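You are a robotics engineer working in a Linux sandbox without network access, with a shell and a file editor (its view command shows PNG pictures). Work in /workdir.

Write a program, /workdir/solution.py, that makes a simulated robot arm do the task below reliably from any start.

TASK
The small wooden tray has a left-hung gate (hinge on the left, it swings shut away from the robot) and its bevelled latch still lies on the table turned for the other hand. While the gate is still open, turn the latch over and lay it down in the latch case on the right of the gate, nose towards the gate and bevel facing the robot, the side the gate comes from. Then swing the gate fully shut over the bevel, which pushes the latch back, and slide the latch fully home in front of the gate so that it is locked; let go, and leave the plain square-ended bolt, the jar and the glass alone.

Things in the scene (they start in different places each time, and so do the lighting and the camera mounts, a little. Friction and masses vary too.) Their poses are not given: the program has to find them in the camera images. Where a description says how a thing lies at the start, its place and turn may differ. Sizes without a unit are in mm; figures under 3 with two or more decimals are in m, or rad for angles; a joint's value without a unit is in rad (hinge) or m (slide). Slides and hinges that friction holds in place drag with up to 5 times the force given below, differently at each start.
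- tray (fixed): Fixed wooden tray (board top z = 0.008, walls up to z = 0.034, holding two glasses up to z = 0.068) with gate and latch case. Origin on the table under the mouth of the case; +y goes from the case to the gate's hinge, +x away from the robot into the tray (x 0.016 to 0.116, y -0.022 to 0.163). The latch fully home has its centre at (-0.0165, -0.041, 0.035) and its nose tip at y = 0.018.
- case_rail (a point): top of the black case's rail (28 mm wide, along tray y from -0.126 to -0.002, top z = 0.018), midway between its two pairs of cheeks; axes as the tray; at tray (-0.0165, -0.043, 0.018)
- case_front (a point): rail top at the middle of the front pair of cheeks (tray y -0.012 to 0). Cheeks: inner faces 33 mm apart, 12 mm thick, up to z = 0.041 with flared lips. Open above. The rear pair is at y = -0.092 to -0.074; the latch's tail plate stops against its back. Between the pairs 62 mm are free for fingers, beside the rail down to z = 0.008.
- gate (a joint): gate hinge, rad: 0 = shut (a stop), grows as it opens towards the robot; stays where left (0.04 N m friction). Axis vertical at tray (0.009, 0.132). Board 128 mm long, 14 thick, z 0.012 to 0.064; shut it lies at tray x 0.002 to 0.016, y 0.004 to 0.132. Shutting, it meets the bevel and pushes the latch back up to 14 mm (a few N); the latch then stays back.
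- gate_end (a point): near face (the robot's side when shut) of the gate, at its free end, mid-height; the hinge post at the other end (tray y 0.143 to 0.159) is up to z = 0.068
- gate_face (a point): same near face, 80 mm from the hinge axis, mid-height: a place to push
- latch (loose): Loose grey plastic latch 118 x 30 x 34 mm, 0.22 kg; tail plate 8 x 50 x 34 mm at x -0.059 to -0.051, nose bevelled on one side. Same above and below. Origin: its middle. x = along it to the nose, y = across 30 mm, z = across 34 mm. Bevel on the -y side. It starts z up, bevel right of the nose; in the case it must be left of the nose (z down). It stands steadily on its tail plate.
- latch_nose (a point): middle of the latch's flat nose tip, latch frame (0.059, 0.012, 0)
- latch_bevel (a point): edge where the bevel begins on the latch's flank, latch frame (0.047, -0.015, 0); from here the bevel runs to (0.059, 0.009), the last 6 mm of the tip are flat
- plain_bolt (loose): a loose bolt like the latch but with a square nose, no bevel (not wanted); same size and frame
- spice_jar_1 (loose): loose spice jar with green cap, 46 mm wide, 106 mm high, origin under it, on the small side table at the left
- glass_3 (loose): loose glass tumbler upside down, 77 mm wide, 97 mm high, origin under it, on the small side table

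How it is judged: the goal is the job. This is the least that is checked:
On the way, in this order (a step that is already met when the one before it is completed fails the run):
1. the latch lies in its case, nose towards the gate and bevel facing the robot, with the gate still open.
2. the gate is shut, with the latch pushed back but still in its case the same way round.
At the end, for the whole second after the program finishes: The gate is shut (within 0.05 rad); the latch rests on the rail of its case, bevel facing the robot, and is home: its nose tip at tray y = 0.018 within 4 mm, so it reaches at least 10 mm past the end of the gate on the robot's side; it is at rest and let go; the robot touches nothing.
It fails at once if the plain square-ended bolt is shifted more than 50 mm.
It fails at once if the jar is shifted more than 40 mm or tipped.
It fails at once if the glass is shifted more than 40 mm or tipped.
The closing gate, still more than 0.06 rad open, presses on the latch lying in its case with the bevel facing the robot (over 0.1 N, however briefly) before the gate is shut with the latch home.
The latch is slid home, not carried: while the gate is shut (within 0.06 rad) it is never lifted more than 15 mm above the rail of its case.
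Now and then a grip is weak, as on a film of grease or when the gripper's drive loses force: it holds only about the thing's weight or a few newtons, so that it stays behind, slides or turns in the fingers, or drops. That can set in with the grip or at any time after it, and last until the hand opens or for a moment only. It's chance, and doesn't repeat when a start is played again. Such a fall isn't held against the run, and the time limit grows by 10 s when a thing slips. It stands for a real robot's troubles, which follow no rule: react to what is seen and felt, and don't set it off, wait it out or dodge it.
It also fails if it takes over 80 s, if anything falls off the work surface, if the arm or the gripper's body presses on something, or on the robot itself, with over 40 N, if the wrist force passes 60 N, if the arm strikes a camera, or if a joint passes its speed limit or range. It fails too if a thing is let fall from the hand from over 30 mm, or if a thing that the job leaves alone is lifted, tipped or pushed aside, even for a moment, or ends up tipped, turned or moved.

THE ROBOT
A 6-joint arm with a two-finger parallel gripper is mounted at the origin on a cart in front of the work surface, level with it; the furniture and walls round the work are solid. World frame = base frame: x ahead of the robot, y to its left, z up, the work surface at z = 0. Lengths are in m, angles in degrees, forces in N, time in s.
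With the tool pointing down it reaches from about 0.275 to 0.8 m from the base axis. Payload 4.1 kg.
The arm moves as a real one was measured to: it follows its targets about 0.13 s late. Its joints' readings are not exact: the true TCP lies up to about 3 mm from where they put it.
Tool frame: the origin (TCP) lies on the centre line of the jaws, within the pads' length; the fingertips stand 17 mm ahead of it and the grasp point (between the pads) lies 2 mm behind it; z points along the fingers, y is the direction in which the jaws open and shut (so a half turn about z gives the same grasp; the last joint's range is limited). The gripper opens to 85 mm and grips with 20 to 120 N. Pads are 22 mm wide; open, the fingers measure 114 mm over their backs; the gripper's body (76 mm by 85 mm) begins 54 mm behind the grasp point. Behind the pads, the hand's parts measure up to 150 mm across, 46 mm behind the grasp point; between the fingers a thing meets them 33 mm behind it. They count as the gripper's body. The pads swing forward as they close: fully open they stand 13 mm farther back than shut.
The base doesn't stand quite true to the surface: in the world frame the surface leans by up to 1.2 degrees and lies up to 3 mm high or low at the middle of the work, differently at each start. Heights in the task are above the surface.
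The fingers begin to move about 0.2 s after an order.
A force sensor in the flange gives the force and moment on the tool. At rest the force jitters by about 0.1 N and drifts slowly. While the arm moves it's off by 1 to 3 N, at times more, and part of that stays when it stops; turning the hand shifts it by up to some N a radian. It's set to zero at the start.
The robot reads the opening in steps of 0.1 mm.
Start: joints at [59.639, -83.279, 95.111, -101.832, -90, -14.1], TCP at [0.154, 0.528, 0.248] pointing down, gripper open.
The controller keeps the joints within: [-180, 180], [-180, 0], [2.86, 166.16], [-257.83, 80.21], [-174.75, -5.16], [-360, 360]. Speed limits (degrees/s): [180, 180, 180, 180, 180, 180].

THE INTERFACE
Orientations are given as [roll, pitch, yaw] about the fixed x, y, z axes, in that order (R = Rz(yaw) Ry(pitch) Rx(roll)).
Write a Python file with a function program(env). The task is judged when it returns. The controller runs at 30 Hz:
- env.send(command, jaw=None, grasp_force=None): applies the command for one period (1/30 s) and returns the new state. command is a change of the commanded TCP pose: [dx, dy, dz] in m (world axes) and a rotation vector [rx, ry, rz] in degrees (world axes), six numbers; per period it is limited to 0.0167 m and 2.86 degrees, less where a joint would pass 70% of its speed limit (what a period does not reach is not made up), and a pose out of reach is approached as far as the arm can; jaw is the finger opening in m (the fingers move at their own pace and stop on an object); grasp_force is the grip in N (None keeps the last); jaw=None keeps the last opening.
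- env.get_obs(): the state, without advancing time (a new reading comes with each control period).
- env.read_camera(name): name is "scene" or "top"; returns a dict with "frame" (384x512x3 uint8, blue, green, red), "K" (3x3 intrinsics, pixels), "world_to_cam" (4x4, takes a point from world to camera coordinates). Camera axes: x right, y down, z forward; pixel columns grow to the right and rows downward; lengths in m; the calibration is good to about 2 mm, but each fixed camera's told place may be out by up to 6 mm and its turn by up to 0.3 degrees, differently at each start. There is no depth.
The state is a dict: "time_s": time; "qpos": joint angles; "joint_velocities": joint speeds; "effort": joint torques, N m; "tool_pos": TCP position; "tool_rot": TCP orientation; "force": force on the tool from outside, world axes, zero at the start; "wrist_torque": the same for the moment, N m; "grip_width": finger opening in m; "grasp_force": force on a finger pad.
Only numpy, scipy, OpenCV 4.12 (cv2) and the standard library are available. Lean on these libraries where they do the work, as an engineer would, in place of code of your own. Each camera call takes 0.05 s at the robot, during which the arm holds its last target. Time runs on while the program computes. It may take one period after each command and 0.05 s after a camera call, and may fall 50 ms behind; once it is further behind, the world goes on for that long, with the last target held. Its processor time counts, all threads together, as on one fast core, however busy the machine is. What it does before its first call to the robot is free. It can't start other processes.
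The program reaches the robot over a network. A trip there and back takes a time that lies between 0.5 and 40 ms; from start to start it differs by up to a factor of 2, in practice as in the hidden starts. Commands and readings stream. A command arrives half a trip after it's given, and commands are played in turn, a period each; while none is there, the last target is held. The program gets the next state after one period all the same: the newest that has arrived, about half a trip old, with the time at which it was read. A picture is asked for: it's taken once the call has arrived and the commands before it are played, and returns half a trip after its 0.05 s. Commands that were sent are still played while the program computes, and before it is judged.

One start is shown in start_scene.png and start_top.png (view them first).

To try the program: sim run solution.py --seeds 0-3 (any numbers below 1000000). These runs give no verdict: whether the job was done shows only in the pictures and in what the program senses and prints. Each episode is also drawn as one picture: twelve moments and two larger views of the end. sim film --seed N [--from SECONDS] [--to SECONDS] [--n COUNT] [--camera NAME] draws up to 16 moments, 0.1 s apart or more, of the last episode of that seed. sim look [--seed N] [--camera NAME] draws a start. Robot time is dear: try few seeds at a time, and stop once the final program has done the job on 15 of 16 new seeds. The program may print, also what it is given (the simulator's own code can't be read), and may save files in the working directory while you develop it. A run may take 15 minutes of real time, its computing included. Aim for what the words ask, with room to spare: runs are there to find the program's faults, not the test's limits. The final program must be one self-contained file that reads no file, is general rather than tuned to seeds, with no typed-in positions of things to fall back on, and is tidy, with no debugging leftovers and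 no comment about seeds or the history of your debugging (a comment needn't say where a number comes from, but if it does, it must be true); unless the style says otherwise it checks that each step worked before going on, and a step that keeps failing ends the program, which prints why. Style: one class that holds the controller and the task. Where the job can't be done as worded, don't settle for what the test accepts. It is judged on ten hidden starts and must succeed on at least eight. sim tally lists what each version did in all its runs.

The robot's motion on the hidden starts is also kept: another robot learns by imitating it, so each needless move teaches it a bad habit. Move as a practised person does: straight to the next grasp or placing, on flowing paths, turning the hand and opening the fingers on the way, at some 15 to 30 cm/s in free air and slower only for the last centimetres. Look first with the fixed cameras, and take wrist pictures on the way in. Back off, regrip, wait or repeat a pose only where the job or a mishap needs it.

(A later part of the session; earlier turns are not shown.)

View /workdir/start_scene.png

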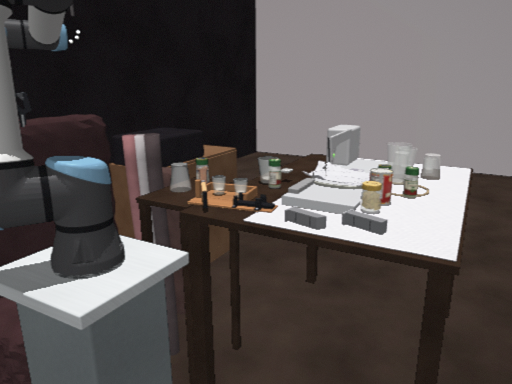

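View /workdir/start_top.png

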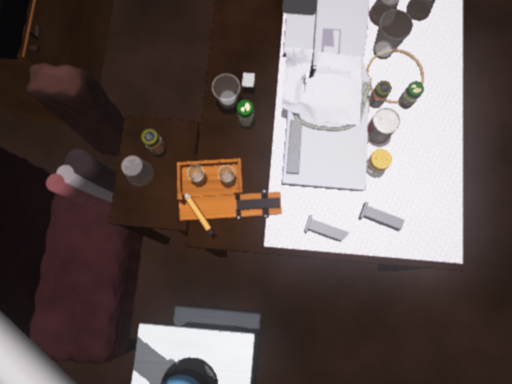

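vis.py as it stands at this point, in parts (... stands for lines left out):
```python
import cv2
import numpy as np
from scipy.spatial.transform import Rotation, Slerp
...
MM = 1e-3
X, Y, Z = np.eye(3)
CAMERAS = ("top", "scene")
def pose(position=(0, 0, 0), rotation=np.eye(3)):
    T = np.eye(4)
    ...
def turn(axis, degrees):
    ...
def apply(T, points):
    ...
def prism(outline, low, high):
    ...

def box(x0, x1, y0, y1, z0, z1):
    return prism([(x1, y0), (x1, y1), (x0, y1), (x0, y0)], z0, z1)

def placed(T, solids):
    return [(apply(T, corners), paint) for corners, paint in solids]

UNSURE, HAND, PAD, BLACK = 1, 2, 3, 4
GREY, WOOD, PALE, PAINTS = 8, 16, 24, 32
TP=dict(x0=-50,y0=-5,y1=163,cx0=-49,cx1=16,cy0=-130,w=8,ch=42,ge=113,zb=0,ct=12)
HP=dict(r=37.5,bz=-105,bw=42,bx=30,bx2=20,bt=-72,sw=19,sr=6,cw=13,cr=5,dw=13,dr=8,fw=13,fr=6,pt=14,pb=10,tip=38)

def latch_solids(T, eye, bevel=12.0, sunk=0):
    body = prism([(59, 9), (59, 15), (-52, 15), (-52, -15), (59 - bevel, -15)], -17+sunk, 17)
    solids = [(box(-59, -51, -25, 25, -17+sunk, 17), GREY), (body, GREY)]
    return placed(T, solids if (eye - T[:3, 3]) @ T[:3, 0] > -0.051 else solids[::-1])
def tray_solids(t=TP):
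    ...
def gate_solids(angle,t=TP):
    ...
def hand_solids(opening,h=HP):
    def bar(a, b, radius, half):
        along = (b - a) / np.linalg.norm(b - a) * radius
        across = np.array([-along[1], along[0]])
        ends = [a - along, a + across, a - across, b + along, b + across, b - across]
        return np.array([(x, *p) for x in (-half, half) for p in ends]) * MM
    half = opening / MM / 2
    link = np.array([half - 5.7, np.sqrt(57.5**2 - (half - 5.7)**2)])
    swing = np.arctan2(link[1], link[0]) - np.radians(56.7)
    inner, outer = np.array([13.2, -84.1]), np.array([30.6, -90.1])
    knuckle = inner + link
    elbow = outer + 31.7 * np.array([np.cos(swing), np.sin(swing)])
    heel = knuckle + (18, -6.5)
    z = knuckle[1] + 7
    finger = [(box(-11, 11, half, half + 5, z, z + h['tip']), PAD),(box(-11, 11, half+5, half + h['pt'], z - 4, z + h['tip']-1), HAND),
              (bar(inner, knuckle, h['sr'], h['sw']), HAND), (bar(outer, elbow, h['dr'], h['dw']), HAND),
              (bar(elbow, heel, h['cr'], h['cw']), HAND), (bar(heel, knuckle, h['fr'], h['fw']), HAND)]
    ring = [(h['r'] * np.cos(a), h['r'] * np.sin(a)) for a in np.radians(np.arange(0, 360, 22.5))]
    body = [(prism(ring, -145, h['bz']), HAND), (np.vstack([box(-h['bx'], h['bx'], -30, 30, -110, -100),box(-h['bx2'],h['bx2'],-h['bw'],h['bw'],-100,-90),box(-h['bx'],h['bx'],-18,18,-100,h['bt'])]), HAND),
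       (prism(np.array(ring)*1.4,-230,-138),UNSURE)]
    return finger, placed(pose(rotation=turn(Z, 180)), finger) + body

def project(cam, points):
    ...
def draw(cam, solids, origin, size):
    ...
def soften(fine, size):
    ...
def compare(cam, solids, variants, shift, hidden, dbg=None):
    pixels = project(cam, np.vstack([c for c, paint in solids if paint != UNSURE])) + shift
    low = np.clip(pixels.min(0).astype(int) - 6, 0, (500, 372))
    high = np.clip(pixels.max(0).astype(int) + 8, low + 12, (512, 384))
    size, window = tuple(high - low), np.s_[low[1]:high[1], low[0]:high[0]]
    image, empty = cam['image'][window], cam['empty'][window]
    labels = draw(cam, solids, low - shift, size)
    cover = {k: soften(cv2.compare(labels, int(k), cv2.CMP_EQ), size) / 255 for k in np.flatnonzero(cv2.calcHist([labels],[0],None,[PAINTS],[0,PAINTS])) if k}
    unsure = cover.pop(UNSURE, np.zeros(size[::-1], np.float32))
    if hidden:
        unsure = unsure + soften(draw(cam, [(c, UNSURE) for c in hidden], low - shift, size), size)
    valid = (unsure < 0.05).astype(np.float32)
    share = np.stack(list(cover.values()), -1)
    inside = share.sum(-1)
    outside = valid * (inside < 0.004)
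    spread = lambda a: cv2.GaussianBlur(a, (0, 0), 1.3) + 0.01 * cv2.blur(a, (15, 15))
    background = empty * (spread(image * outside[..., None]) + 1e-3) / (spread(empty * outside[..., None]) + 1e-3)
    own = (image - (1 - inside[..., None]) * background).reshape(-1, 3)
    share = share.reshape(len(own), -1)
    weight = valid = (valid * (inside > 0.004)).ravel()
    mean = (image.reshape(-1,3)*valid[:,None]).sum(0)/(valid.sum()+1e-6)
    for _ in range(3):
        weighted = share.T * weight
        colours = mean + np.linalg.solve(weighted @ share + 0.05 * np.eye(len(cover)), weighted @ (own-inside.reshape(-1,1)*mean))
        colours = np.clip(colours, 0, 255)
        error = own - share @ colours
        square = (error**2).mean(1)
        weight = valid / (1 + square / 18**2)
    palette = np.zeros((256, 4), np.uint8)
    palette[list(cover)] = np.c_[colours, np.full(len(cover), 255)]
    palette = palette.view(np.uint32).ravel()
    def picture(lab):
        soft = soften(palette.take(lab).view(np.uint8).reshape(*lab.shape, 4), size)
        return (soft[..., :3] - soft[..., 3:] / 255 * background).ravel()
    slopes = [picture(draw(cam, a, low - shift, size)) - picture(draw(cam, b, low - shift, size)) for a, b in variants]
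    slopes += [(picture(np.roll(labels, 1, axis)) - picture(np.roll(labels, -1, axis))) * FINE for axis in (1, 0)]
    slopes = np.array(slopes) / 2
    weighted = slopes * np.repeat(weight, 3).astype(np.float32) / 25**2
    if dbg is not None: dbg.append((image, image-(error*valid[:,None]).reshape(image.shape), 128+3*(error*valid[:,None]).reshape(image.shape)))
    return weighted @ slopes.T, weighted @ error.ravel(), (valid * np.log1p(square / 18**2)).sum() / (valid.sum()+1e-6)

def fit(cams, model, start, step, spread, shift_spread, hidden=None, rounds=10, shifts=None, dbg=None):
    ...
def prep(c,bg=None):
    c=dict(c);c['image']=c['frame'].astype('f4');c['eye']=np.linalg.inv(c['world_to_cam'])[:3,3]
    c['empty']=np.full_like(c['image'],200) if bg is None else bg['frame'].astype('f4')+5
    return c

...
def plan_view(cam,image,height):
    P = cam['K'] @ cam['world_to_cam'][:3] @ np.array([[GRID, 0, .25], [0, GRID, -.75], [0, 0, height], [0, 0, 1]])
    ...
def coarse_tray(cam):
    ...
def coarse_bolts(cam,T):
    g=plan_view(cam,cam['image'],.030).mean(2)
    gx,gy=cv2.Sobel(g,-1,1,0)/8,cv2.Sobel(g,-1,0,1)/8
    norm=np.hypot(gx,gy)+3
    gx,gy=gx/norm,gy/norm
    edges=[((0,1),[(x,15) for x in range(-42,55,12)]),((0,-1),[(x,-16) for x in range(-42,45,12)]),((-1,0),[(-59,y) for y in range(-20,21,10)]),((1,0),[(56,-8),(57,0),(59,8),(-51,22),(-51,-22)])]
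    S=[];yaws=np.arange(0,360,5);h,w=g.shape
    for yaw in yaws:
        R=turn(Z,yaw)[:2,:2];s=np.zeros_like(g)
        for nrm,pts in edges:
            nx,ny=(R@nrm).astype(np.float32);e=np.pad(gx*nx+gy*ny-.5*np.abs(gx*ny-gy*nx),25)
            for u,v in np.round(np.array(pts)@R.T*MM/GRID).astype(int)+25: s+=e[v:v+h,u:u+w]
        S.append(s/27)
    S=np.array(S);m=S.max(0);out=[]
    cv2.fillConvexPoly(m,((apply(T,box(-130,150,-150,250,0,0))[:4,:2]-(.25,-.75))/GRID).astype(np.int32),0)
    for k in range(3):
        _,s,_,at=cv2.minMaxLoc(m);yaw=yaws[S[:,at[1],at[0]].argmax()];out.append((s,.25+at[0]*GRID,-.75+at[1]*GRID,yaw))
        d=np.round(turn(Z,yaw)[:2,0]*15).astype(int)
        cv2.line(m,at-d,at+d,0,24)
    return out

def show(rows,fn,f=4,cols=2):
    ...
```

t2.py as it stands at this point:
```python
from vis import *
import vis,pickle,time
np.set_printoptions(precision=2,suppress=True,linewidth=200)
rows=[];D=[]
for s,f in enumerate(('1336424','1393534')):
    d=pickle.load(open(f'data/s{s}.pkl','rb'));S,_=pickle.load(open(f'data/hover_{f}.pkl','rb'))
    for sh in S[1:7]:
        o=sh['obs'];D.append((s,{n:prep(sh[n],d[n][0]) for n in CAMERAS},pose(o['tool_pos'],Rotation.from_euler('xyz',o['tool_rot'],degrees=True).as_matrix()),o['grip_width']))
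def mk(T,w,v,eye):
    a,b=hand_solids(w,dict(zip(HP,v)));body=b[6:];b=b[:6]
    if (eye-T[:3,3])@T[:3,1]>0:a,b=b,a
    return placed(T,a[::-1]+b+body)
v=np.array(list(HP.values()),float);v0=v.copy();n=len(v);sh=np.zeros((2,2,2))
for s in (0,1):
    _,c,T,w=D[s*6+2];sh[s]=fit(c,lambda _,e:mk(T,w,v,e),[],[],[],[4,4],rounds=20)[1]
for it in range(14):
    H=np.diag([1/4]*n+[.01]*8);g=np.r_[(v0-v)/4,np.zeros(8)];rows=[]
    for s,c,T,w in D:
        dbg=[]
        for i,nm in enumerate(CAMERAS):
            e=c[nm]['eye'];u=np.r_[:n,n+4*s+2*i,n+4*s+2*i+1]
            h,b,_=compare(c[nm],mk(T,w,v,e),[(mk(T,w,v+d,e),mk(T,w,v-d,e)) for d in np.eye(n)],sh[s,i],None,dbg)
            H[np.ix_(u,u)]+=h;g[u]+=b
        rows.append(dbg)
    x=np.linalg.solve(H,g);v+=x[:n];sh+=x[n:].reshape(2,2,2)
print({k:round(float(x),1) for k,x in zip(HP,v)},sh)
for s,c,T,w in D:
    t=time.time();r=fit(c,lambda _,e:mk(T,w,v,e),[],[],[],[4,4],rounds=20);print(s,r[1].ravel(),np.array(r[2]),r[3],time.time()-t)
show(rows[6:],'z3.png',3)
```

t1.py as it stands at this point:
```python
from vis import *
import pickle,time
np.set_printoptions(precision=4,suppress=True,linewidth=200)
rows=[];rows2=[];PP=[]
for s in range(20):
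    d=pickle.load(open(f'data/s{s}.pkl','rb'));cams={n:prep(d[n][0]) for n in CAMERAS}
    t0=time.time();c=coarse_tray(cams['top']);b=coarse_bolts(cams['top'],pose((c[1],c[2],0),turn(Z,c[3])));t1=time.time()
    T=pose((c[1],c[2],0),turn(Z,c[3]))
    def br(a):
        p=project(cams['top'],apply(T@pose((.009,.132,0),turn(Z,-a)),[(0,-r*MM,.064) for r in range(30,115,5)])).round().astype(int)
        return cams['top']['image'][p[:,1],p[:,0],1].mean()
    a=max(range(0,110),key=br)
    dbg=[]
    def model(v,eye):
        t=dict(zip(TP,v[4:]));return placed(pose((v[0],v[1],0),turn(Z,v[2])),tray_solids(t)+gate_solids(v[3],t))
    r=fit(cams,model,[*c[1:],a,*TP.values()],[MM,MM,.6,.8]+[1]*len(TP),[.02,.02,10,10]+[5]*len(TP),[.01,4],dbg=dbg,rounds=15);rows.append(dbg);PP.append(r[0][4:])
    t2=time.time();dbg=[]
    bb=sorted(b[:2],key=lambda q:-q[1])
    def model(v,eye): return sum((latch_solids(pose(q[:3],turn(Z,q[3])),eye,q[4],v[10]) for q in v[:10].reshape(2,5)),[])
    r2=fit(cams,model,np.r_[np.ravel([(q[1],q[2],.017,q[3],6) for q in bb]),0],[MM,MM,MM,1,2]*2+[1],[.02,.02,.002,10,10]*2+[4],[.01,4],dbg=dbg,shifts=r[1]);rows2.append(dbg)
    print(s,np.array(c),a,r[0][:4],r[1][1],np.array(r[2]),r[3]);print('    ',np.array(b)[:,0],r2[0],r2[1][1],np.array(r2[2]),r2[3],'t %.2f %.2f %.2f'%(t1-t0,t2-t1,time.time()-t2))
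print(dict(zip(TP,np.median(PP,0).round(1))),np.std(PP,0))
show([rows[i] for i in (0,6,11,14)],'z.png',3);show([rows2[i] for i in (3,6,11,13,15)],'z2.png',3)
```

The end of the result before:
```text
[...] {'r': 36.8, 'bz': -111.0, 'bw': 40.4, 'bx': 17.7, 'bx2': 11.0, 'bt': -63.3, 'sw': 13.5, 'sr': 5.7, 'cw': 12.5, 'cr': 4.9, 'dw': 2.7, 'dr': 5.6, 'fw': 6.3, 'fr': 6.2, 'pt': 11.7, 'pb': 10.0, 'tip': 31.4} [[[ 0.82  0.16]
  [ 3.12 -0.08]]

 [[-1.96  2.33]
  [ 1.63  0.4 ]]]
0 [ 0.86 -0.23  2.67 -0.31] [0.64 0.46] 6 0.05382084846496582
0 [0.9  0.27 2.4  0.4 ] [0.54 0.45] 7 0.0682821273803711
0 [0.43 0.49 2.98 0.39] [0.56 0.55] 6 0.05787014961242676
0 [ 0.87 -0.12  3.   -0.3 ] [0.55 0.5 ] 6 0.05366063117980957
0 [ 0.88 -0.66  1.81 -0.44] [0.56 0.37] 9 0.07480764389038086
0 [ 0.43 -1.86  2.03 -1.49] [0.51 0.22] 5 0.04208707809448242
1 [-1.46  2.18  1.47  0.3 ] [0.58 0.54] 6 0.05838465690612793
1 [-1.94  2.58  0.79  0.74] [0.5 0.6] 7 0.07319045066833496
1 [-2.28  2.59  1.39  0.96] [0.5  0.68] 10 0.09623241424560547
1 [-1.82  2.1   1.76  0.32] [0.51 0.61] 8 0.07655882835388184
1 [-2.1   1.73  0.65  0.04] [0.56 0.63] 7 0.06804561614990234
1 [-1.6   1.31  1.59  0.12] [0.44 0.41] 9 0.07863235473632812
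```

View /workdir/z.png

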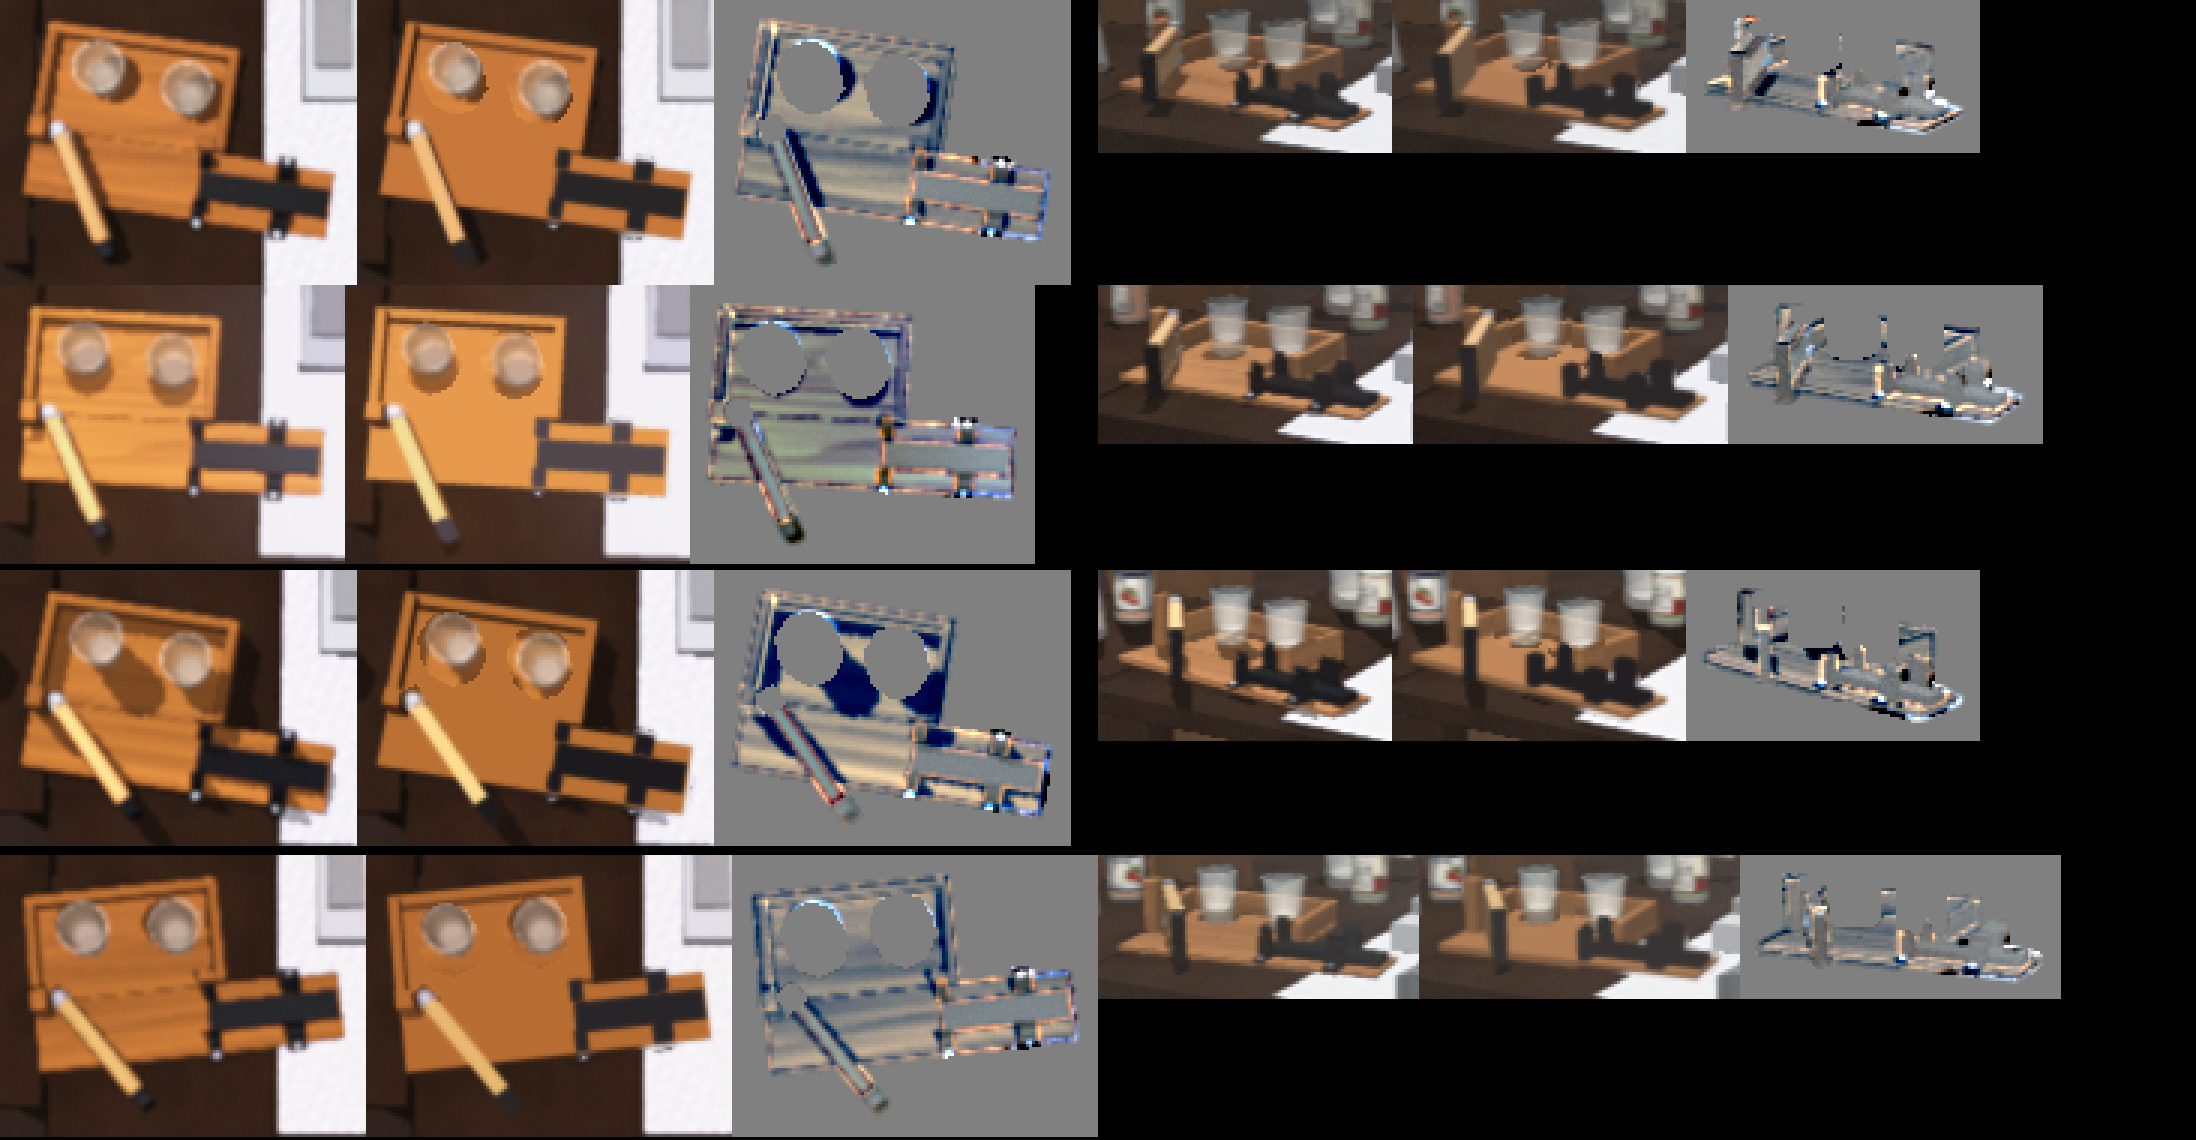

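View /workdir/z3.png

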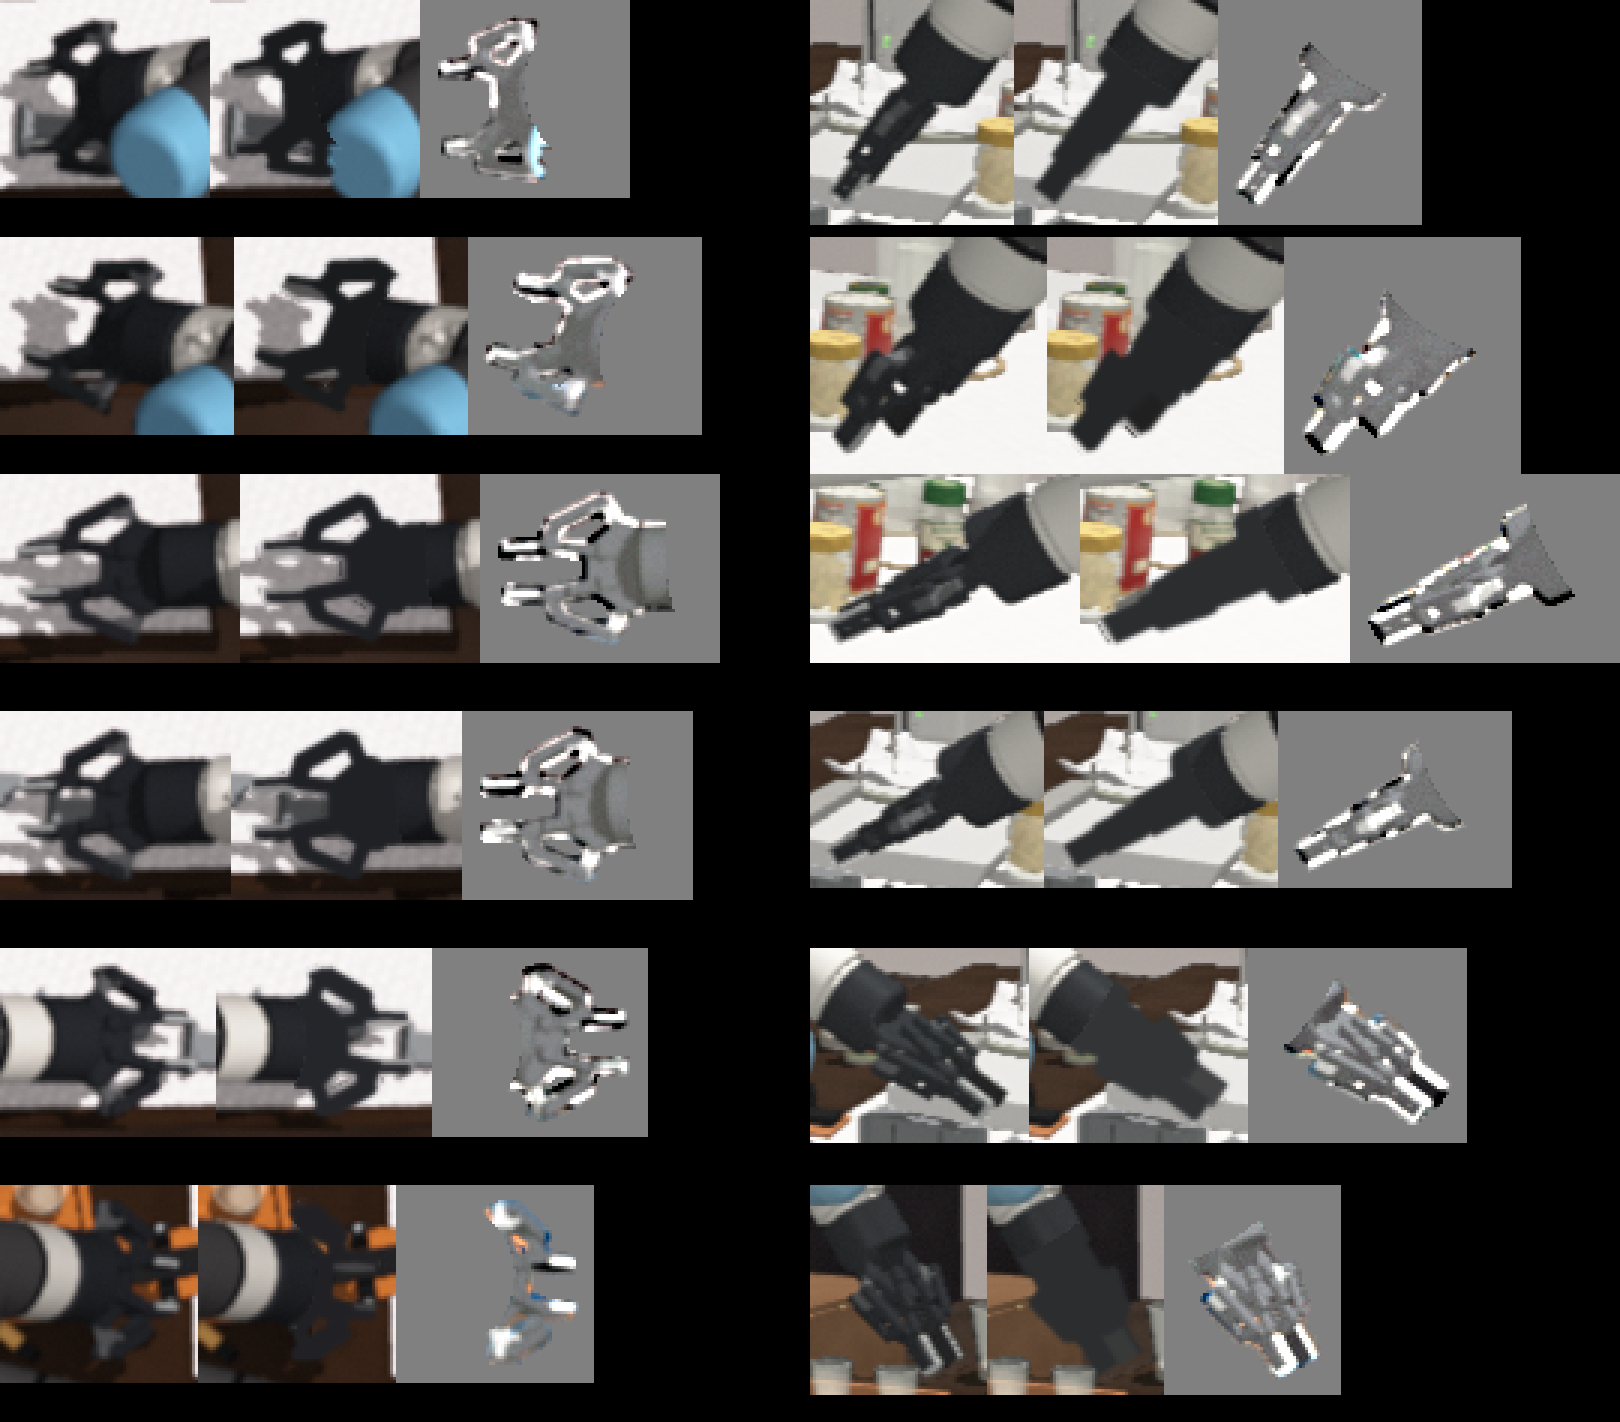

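```bash
cd /workdir; python3 - <<'E'
s=open('vis.py').read()
s=s.replace("BLUR=.6","import os\nBLUR=float(os.environ.get('BLUR',.6));GAMMA=float(os.environ.get('GAMMA',2))")
s=s.replace("c['frame'].astype('f4');","255*(c['frame'].astype('f4')/255)**GAMMA;").replace("bg['frame'].astype('f4')+5","255*(bg['frame'].astype('f4')/255)**GAMMA+1")
s=s.replace("    weight = valid = (valid * (inside > 0.004)).ravel()\n","    valid = (valid * (inside > 0.004)).ravel()\n    gain=((cv2.blur(image,(3,3)).mean(2).ravel()+10)/255)**(2/GAMMA-2)/GAMMA**2\n    weight=valid*gain\n")
s=s.replace("square = (error**2).mean(1)","square = (error**2).mean(1)*gain").replace("weight = valid / (1","weight = gain*valid / (1")
s=s.replace("dbg.append((image, image-(error*valid[:,None]).reshape(image.shape), 128+3*(error*valid[:,None])","dbg.append((255*(image/255)**(1/GAMMA), 255*(np.abs(image-(error*valid[:,None]).reshape(image.shape))/255)**(1/GAMMA), 128+2*(error*(valid*gain**.5)[:,None])")
s=s.replace("g=plan_view(cam,cam['image'],.030).mean(2)","g=plan_view(cam,cam['frame'].astype('f4'),.030).mean(2)")
s=s.replace("x0=-50,y0=-5","x0=-49,y0=0").replace("cy0=-130,w=8,ch=42,ge=113","cy0=-129,w=9,ch=41,ge=112")
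a=s.index('HP=dict');b=s.index('\n',a)
s=s[:a]+"HP=dict(r=37.5,bz=-95,bw=40,bx=18,bx2=15,bt=-68,by=18,sw=15,sr=6,cw=12,cr=5,dw=9,dr=7,fw=8,fr=6,pt=13,pb=7,tip=38,tip2=36,bk=7,rub=1,ex=0,ez=0,hy=18,hz=-6.5,pz=0,dd=12)"+s[b:]
s=s.replace("UNSURE, HAND, PAD, BLACK = 1, 2, 3, 4","UNSURE, HAND, PAD, BLACK,LINK,SHADOW = 1, 2, 3, 4,5,6")
s=s.replace("np.sin(swing)])","np.sin(swing)])+(h['ex'],h['ez'])").replace("(18, -6.5)","(h['hy'],h['hz'])")
a=s.index('    finger = [');b=s.index('    ring = [(h')
s=s[:a]+'''    finger = [(bar(inner, knuckle, h['sr'], h['sw']), HAND),(box(-11,11,half,half+h['rub'],z+h['pz'],z+h['tip']),HAND),(box(-11, 11, half+h['rub'], half + h['pb'], z+h['pz'], z + h['tip']), PAD),
              (box(-h['bk'], h['bk'], half+h['pb'], half + h['pt'], z - 4, z + h['tip2']), HAND),
               (bar(outer, elbow, h['dr'], h['dw']), HAND),
              (bar(elbow, heel, h['cr'], h['cw']), HAND), (bar(heel, knuckle, h['fr'], h['fw']), HAND)]
'''+s[b:]
s=s.replace("-18,18,-100","-h['by'],h['by'],-100").replace("prism(ring, -145","prism(ring, -150").replace("*1.4,-230,-138","*1.2,-230,-146")
open('vis.py','w').write(s)
s=open('t2.py').read()
s=s.replace("b[6:];b=b[:6]","b[7:];b=b[:7]").replace("range(14)","range(20)")
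open('t2.py','w').write(s)
s=open('t1.py').read()
s=s.replace("(3,6,11,13,15)","(2,6,9,11,12,16)").replace("]*2+[4]","]*2+[.01]").replace("PP=[]","PP=[];CC=[]").replace("    print(s,","    CC.append(r[2]+r2[2]);print(s,")+"print(np.mean(CC,0))\n"
open('t1.py','w').write(s)
E
export OPENBLAS_NUM_THREADS=1; for g in 1 2.2; do for b in .4 .5 .6 .7; do (echo $g $b $(GAMMA=$g BLUR=$b python3 t1.py | tail -1) )& done; wait; done; export GAMMA=2.2 BLUR=.55; python3 t1.py | grep -v '^[0-9]'; python3 t2.py
```

View /workdir/z2.png

View /workdir/z3.png

```text
1 .5 [0.3504 0.3649 0.2885 0.272 ]
1 .6 [0.3142 0.3612 0.2406 0.2945]
1 .4 [0.4035 0.3936 0.351 0.2843]
1 .7 [0.2948 0.3711 0.2185 0.3567]
2.2 .6 [0.3682 0.3294 0.2255 0.2599]
2.2 .5 [0.3919 0.3218 0.2595 0.2321]
2.2 .7 [0.3593 0.3455 0.2203 0.3202]
2.2 .4 [0.4392 0.3412 0.3152 0.2479]
     [0.8244 0.7963 0.525 ] [  0.4988  -0.4938   0.0109 267.6668  -0.3614   0.4451  -0.3762   0.0131 252.6082  11.7624  -0.0016] [ 0.6949 -2.3421] [0.1347 0.2577] 9 t 0.20 0.50 0.30
     [0.7587 0.754  0.5219] [  0.464   -0.2779   0.0226 264.6105  12.1527   0.4317  -0.4224   0.0229 265.605    1.6824  -0.007 ] [4.8032 0.7547] [0.5032 0.2657] 9 t 0.17 0.86 0.30
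     [0.6824 0.5931 0.5602] [  0.4909  -0.3205   0.0191 263.8615  -3.0704   0.4542  -0.5271   0.0147 258.5344  -6.1978  -0.0018] [-2.1214  1.6186] [0.2666 0.2329] 9 t 0.16 0.54 0.35
     [0.7635 0.7629 0.5368] [  0.5122  -0.3716   0.0166 257.7829   0.2112   0.4359  -0.3391   0.015  273.4929  13.7577  -0.0034] [-2.8278 -0.0766] [0.1538 0.2309] 9 t 0.17 0.74 0.28
     [0.8097 0.8017 0.5499] [  0.5113  -0.3339   0.0197 257.5306   0.4106   0.4378  -0.3428   0.0195 266.2871  12.6109  -0.003 ] [ 0.6329 -2.2778] [0.1342 0.2135] 9 t 0.17 0.52 0.24
     [0.7528 0.7423 0.5551] [  0.5229  -0.3479   0.0163 257.4087  -3.2308   0.4233  -0.3628   0.0154 245.2572  11.2216  -0.0015] [ 0.4272 -0.0674] [0.2909 0.2739] 9 t 0.18 1.15 0.26
     [0.7807 0.7207 0.543 ] [  0.5059  -0.4492   0.0199 265.8102  12.7065   0.4282  -0.353    0.0216 244.9064   6.2069  -0.0055] [-2.3241 -2.2999] [0.1748 0.2651] 9 t 0.17 0.81 0.32
     [0.8152 0.8025 0.542 ] [  0.5147  -0.3213   0.0154 275.9959  11.7927   0.4332  -0.3893   0.0125 252.0009  -0.8466  -0.0037] [-0.1401  0.1757] [0.1934 0.2456] 7 t 0.17 0.49 0.22
     [0.7922 0.742  0.5611] [  0.5169  -0.3783   0.0177 249.7846  -0.1752   0.4232  -0.3666   0.0179 247.2327  15.4622  -0.0028] [-0.3451 -2.7208] [0.1507 0.26  ] 8 t 0.17 0.69 0.24
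     [0.7637 0.733  0.4872] [  0.4853  -0.41     0.0188 230.516    4.092    0.4361  -0.336    0.0192 245.0257  13.5683  -0.0091] [-0.7608 -0.9514] [0.4424 0.4069] 9 t 0.18 1.05 0.29
     [0.7839 0.7432 0.4898] [  0.5116  -0.3344   0.0166 263.2552  -2.2732   0.4295  -0.3596   0.0175 259.6868  10.0739  -0.0015] [ 1.5574 -2.9414] [0.237  0.1464] 8 t 0.18 1.25 0.24
     [0.8236 0.8021 0.5492] [  0.4958  -0.3826   0.0137 248.8484   0.331    0.418   -0.3652   0.0138 265.6237  12.4148   0.0016] [ 0.1336 -0.812 ] [0.1342 0.1806] 9 t 0.16 1.27 0.27
     [0.7701 0.6996 0.5574] [  0.4999  -0.4241   0.0206 275.2029  11.2419   0.4213  -0.3444   0.018  247.3244   1.4215  -0.003 ] [ 2.2955 -0.7036] [0.2414 0.2401] 9 t 0.17 0.65 0.31
     [0.7701 0.7304 0.5199] [  0.529   -0.3705   0.0168 246.5808  -1.626    0.4412  -0.3243   0.018  276.4858  11.4207  -0.0069] [ 0.0855 -0.8593] [0.1565 0.2394] 7 t 0.16 0.46 0.22
     [0.8026 0.5202 0.4934] [  0.4974  -0.3574   0.0179 252.9307   8.9135   0.4259  -0.3361   0.0176 264.9703  -2.0254  -0.0002] [ 0.8694 -1.7183] [0.3358 0.174 ] 9 t 0.16 0.79 0.25
     [0.7047 0.6939 0.5768] [  0.5173  -0.357    0.0162 263.1359  -0.7178   0.4364  -0.3085   0.0169 267.0805  10.4555  -0.0042] [3.6865 1.3569] [0.2    0.2935] 9 t 0.17 0.84 0.29
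     [0.7478 0.6041 0.5505] [  0.5184  -0.3833   0.0215 245.4221  11.2917   0.4149  -0.3419   0.0227 249.4796   5.9961  -0.0066] [-1.3894 -1.037 ] [0.307  0.4051] 9 t 0.16 0.48 0.30
     [0.7673 0.7358 0.455 ] [  0.5089  -0.3459   0.0165 269.2211  12.3615   0.4163  -0.3612   0.0161 246.8125   2.0136  -0.0044] [ 0.5119 -1.5294] [0.2772 0.2055] 9 t 0.17 0.85 0.25
     [0.8307 0.8223 0.5397] [  0.4923  -0.3965   0.0114 258.4629  12.3689   0.4285  -0.346    0.0106 272.9327   0.7297  -0.0044] [ 3.5338 -2.1438] [0.131 0.19 ] 9 t 0.18 0.66 0.28
     [0.8422 0.812  0.5289] [  0.5233  -0.2705   0.0136 254.8749   9.4086   0.4329  -0.3343   0.0112 257.2272  -1.5982  -0.0018] [0.2897 0.713 ] [0.2543 0.1848] 9 t 0.17 0.71 0.29
{'x0': np.float64(-48.4), 'y0': np.float64(0.6), 'y1': np.float64(162.9), 'cx0': np.float64(-48.9), 'cx1': np.float64(16.1), 'cy0': np.float64(-129.1), 'w': np.float64(9.0), 'ch': np.float64(41.0), 'ge': np.float64(110.3), 'zb': np.float64(2.2), 'ct': np.float64(16.1)} [0.4556 0.4076 0.6465 0.3564 0.3448 0.4085 0.5587 1.1595 0.7543 1.1909 0.4661]
[0.376  0.3246 0.236  0.2456]
{'r': 37.5, 'bz': -111.6, 'bw': 41.3, 'bx': 17.9, 'bx2': 9.5, 'bt': -61.4, 'by': 22.0, 'sw': 12.6, 'sr': 6.9, 'cw': 12.5, 'cr': 6.2, 'dw': 3.6, 'dr': 5.2, 'fw': 8.1, 'fr': 6.6, 'pt': 14.5, 'pb': 6.4, 'tip': 36.3, 'tip2': 30.1, 'bk': 6.8, 'rub': 1.2, 'ex': 0.0, 'ez': -0.4, 'hy': 17.7, 'hz': -6.5, 'pz': -2.6, 'dd': 12.0} [[[ 0.9   0.05]
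  [ 2.65  0.22]]

 [[-1.91  2.3 ]
  [ 1.25  0.57]]]
0 [ 0.73 -0.14  2.45 -0.1 ] [0.5  0.21] 4 0.048087358474731445
0 [0.89 0.2  2.81 0.43] [0.35 0.18] 5 0.06322383880615234
0 [0.54 0.37 2.67 0.62] [0.34 0.3 ] 4 0.05011415481567383
0 [ 0.85 -0.06  2.71 -0.18] [0.37 0.27] 6 0.06366372108459473
0 [ 0.85 -0.5   2.23 -0.21] [0.42 0.12] 5 0.05210423469543457
0 [ 0.66 -1.71  2.16 -0.69] [0.21 0.06] 4 0.04127192497253418
1 [-1.48  2.16  1.26  0.43] [0.37 0.21] 6 0.06283140182495117
1 [-1.71  2.43  1.15  0.7 ] [0.28 0.24] 8 0.09548306465148926
1 [-2.24  2.54  0.97  0.97] [0.29 0.33] 9 0.10434341430664062
1 [-1.77  2.23  1.46  0.39] [0.28 0.3 ] 9 0.09899449348449707
1 [-2.05  1.65  1.16  0.44] [0.36 0.24] 7 0.07536888122558594
1 [-1.82  1.45  1.21 -0.03] [0.15 0.13] 6 0.059950828552246094
```

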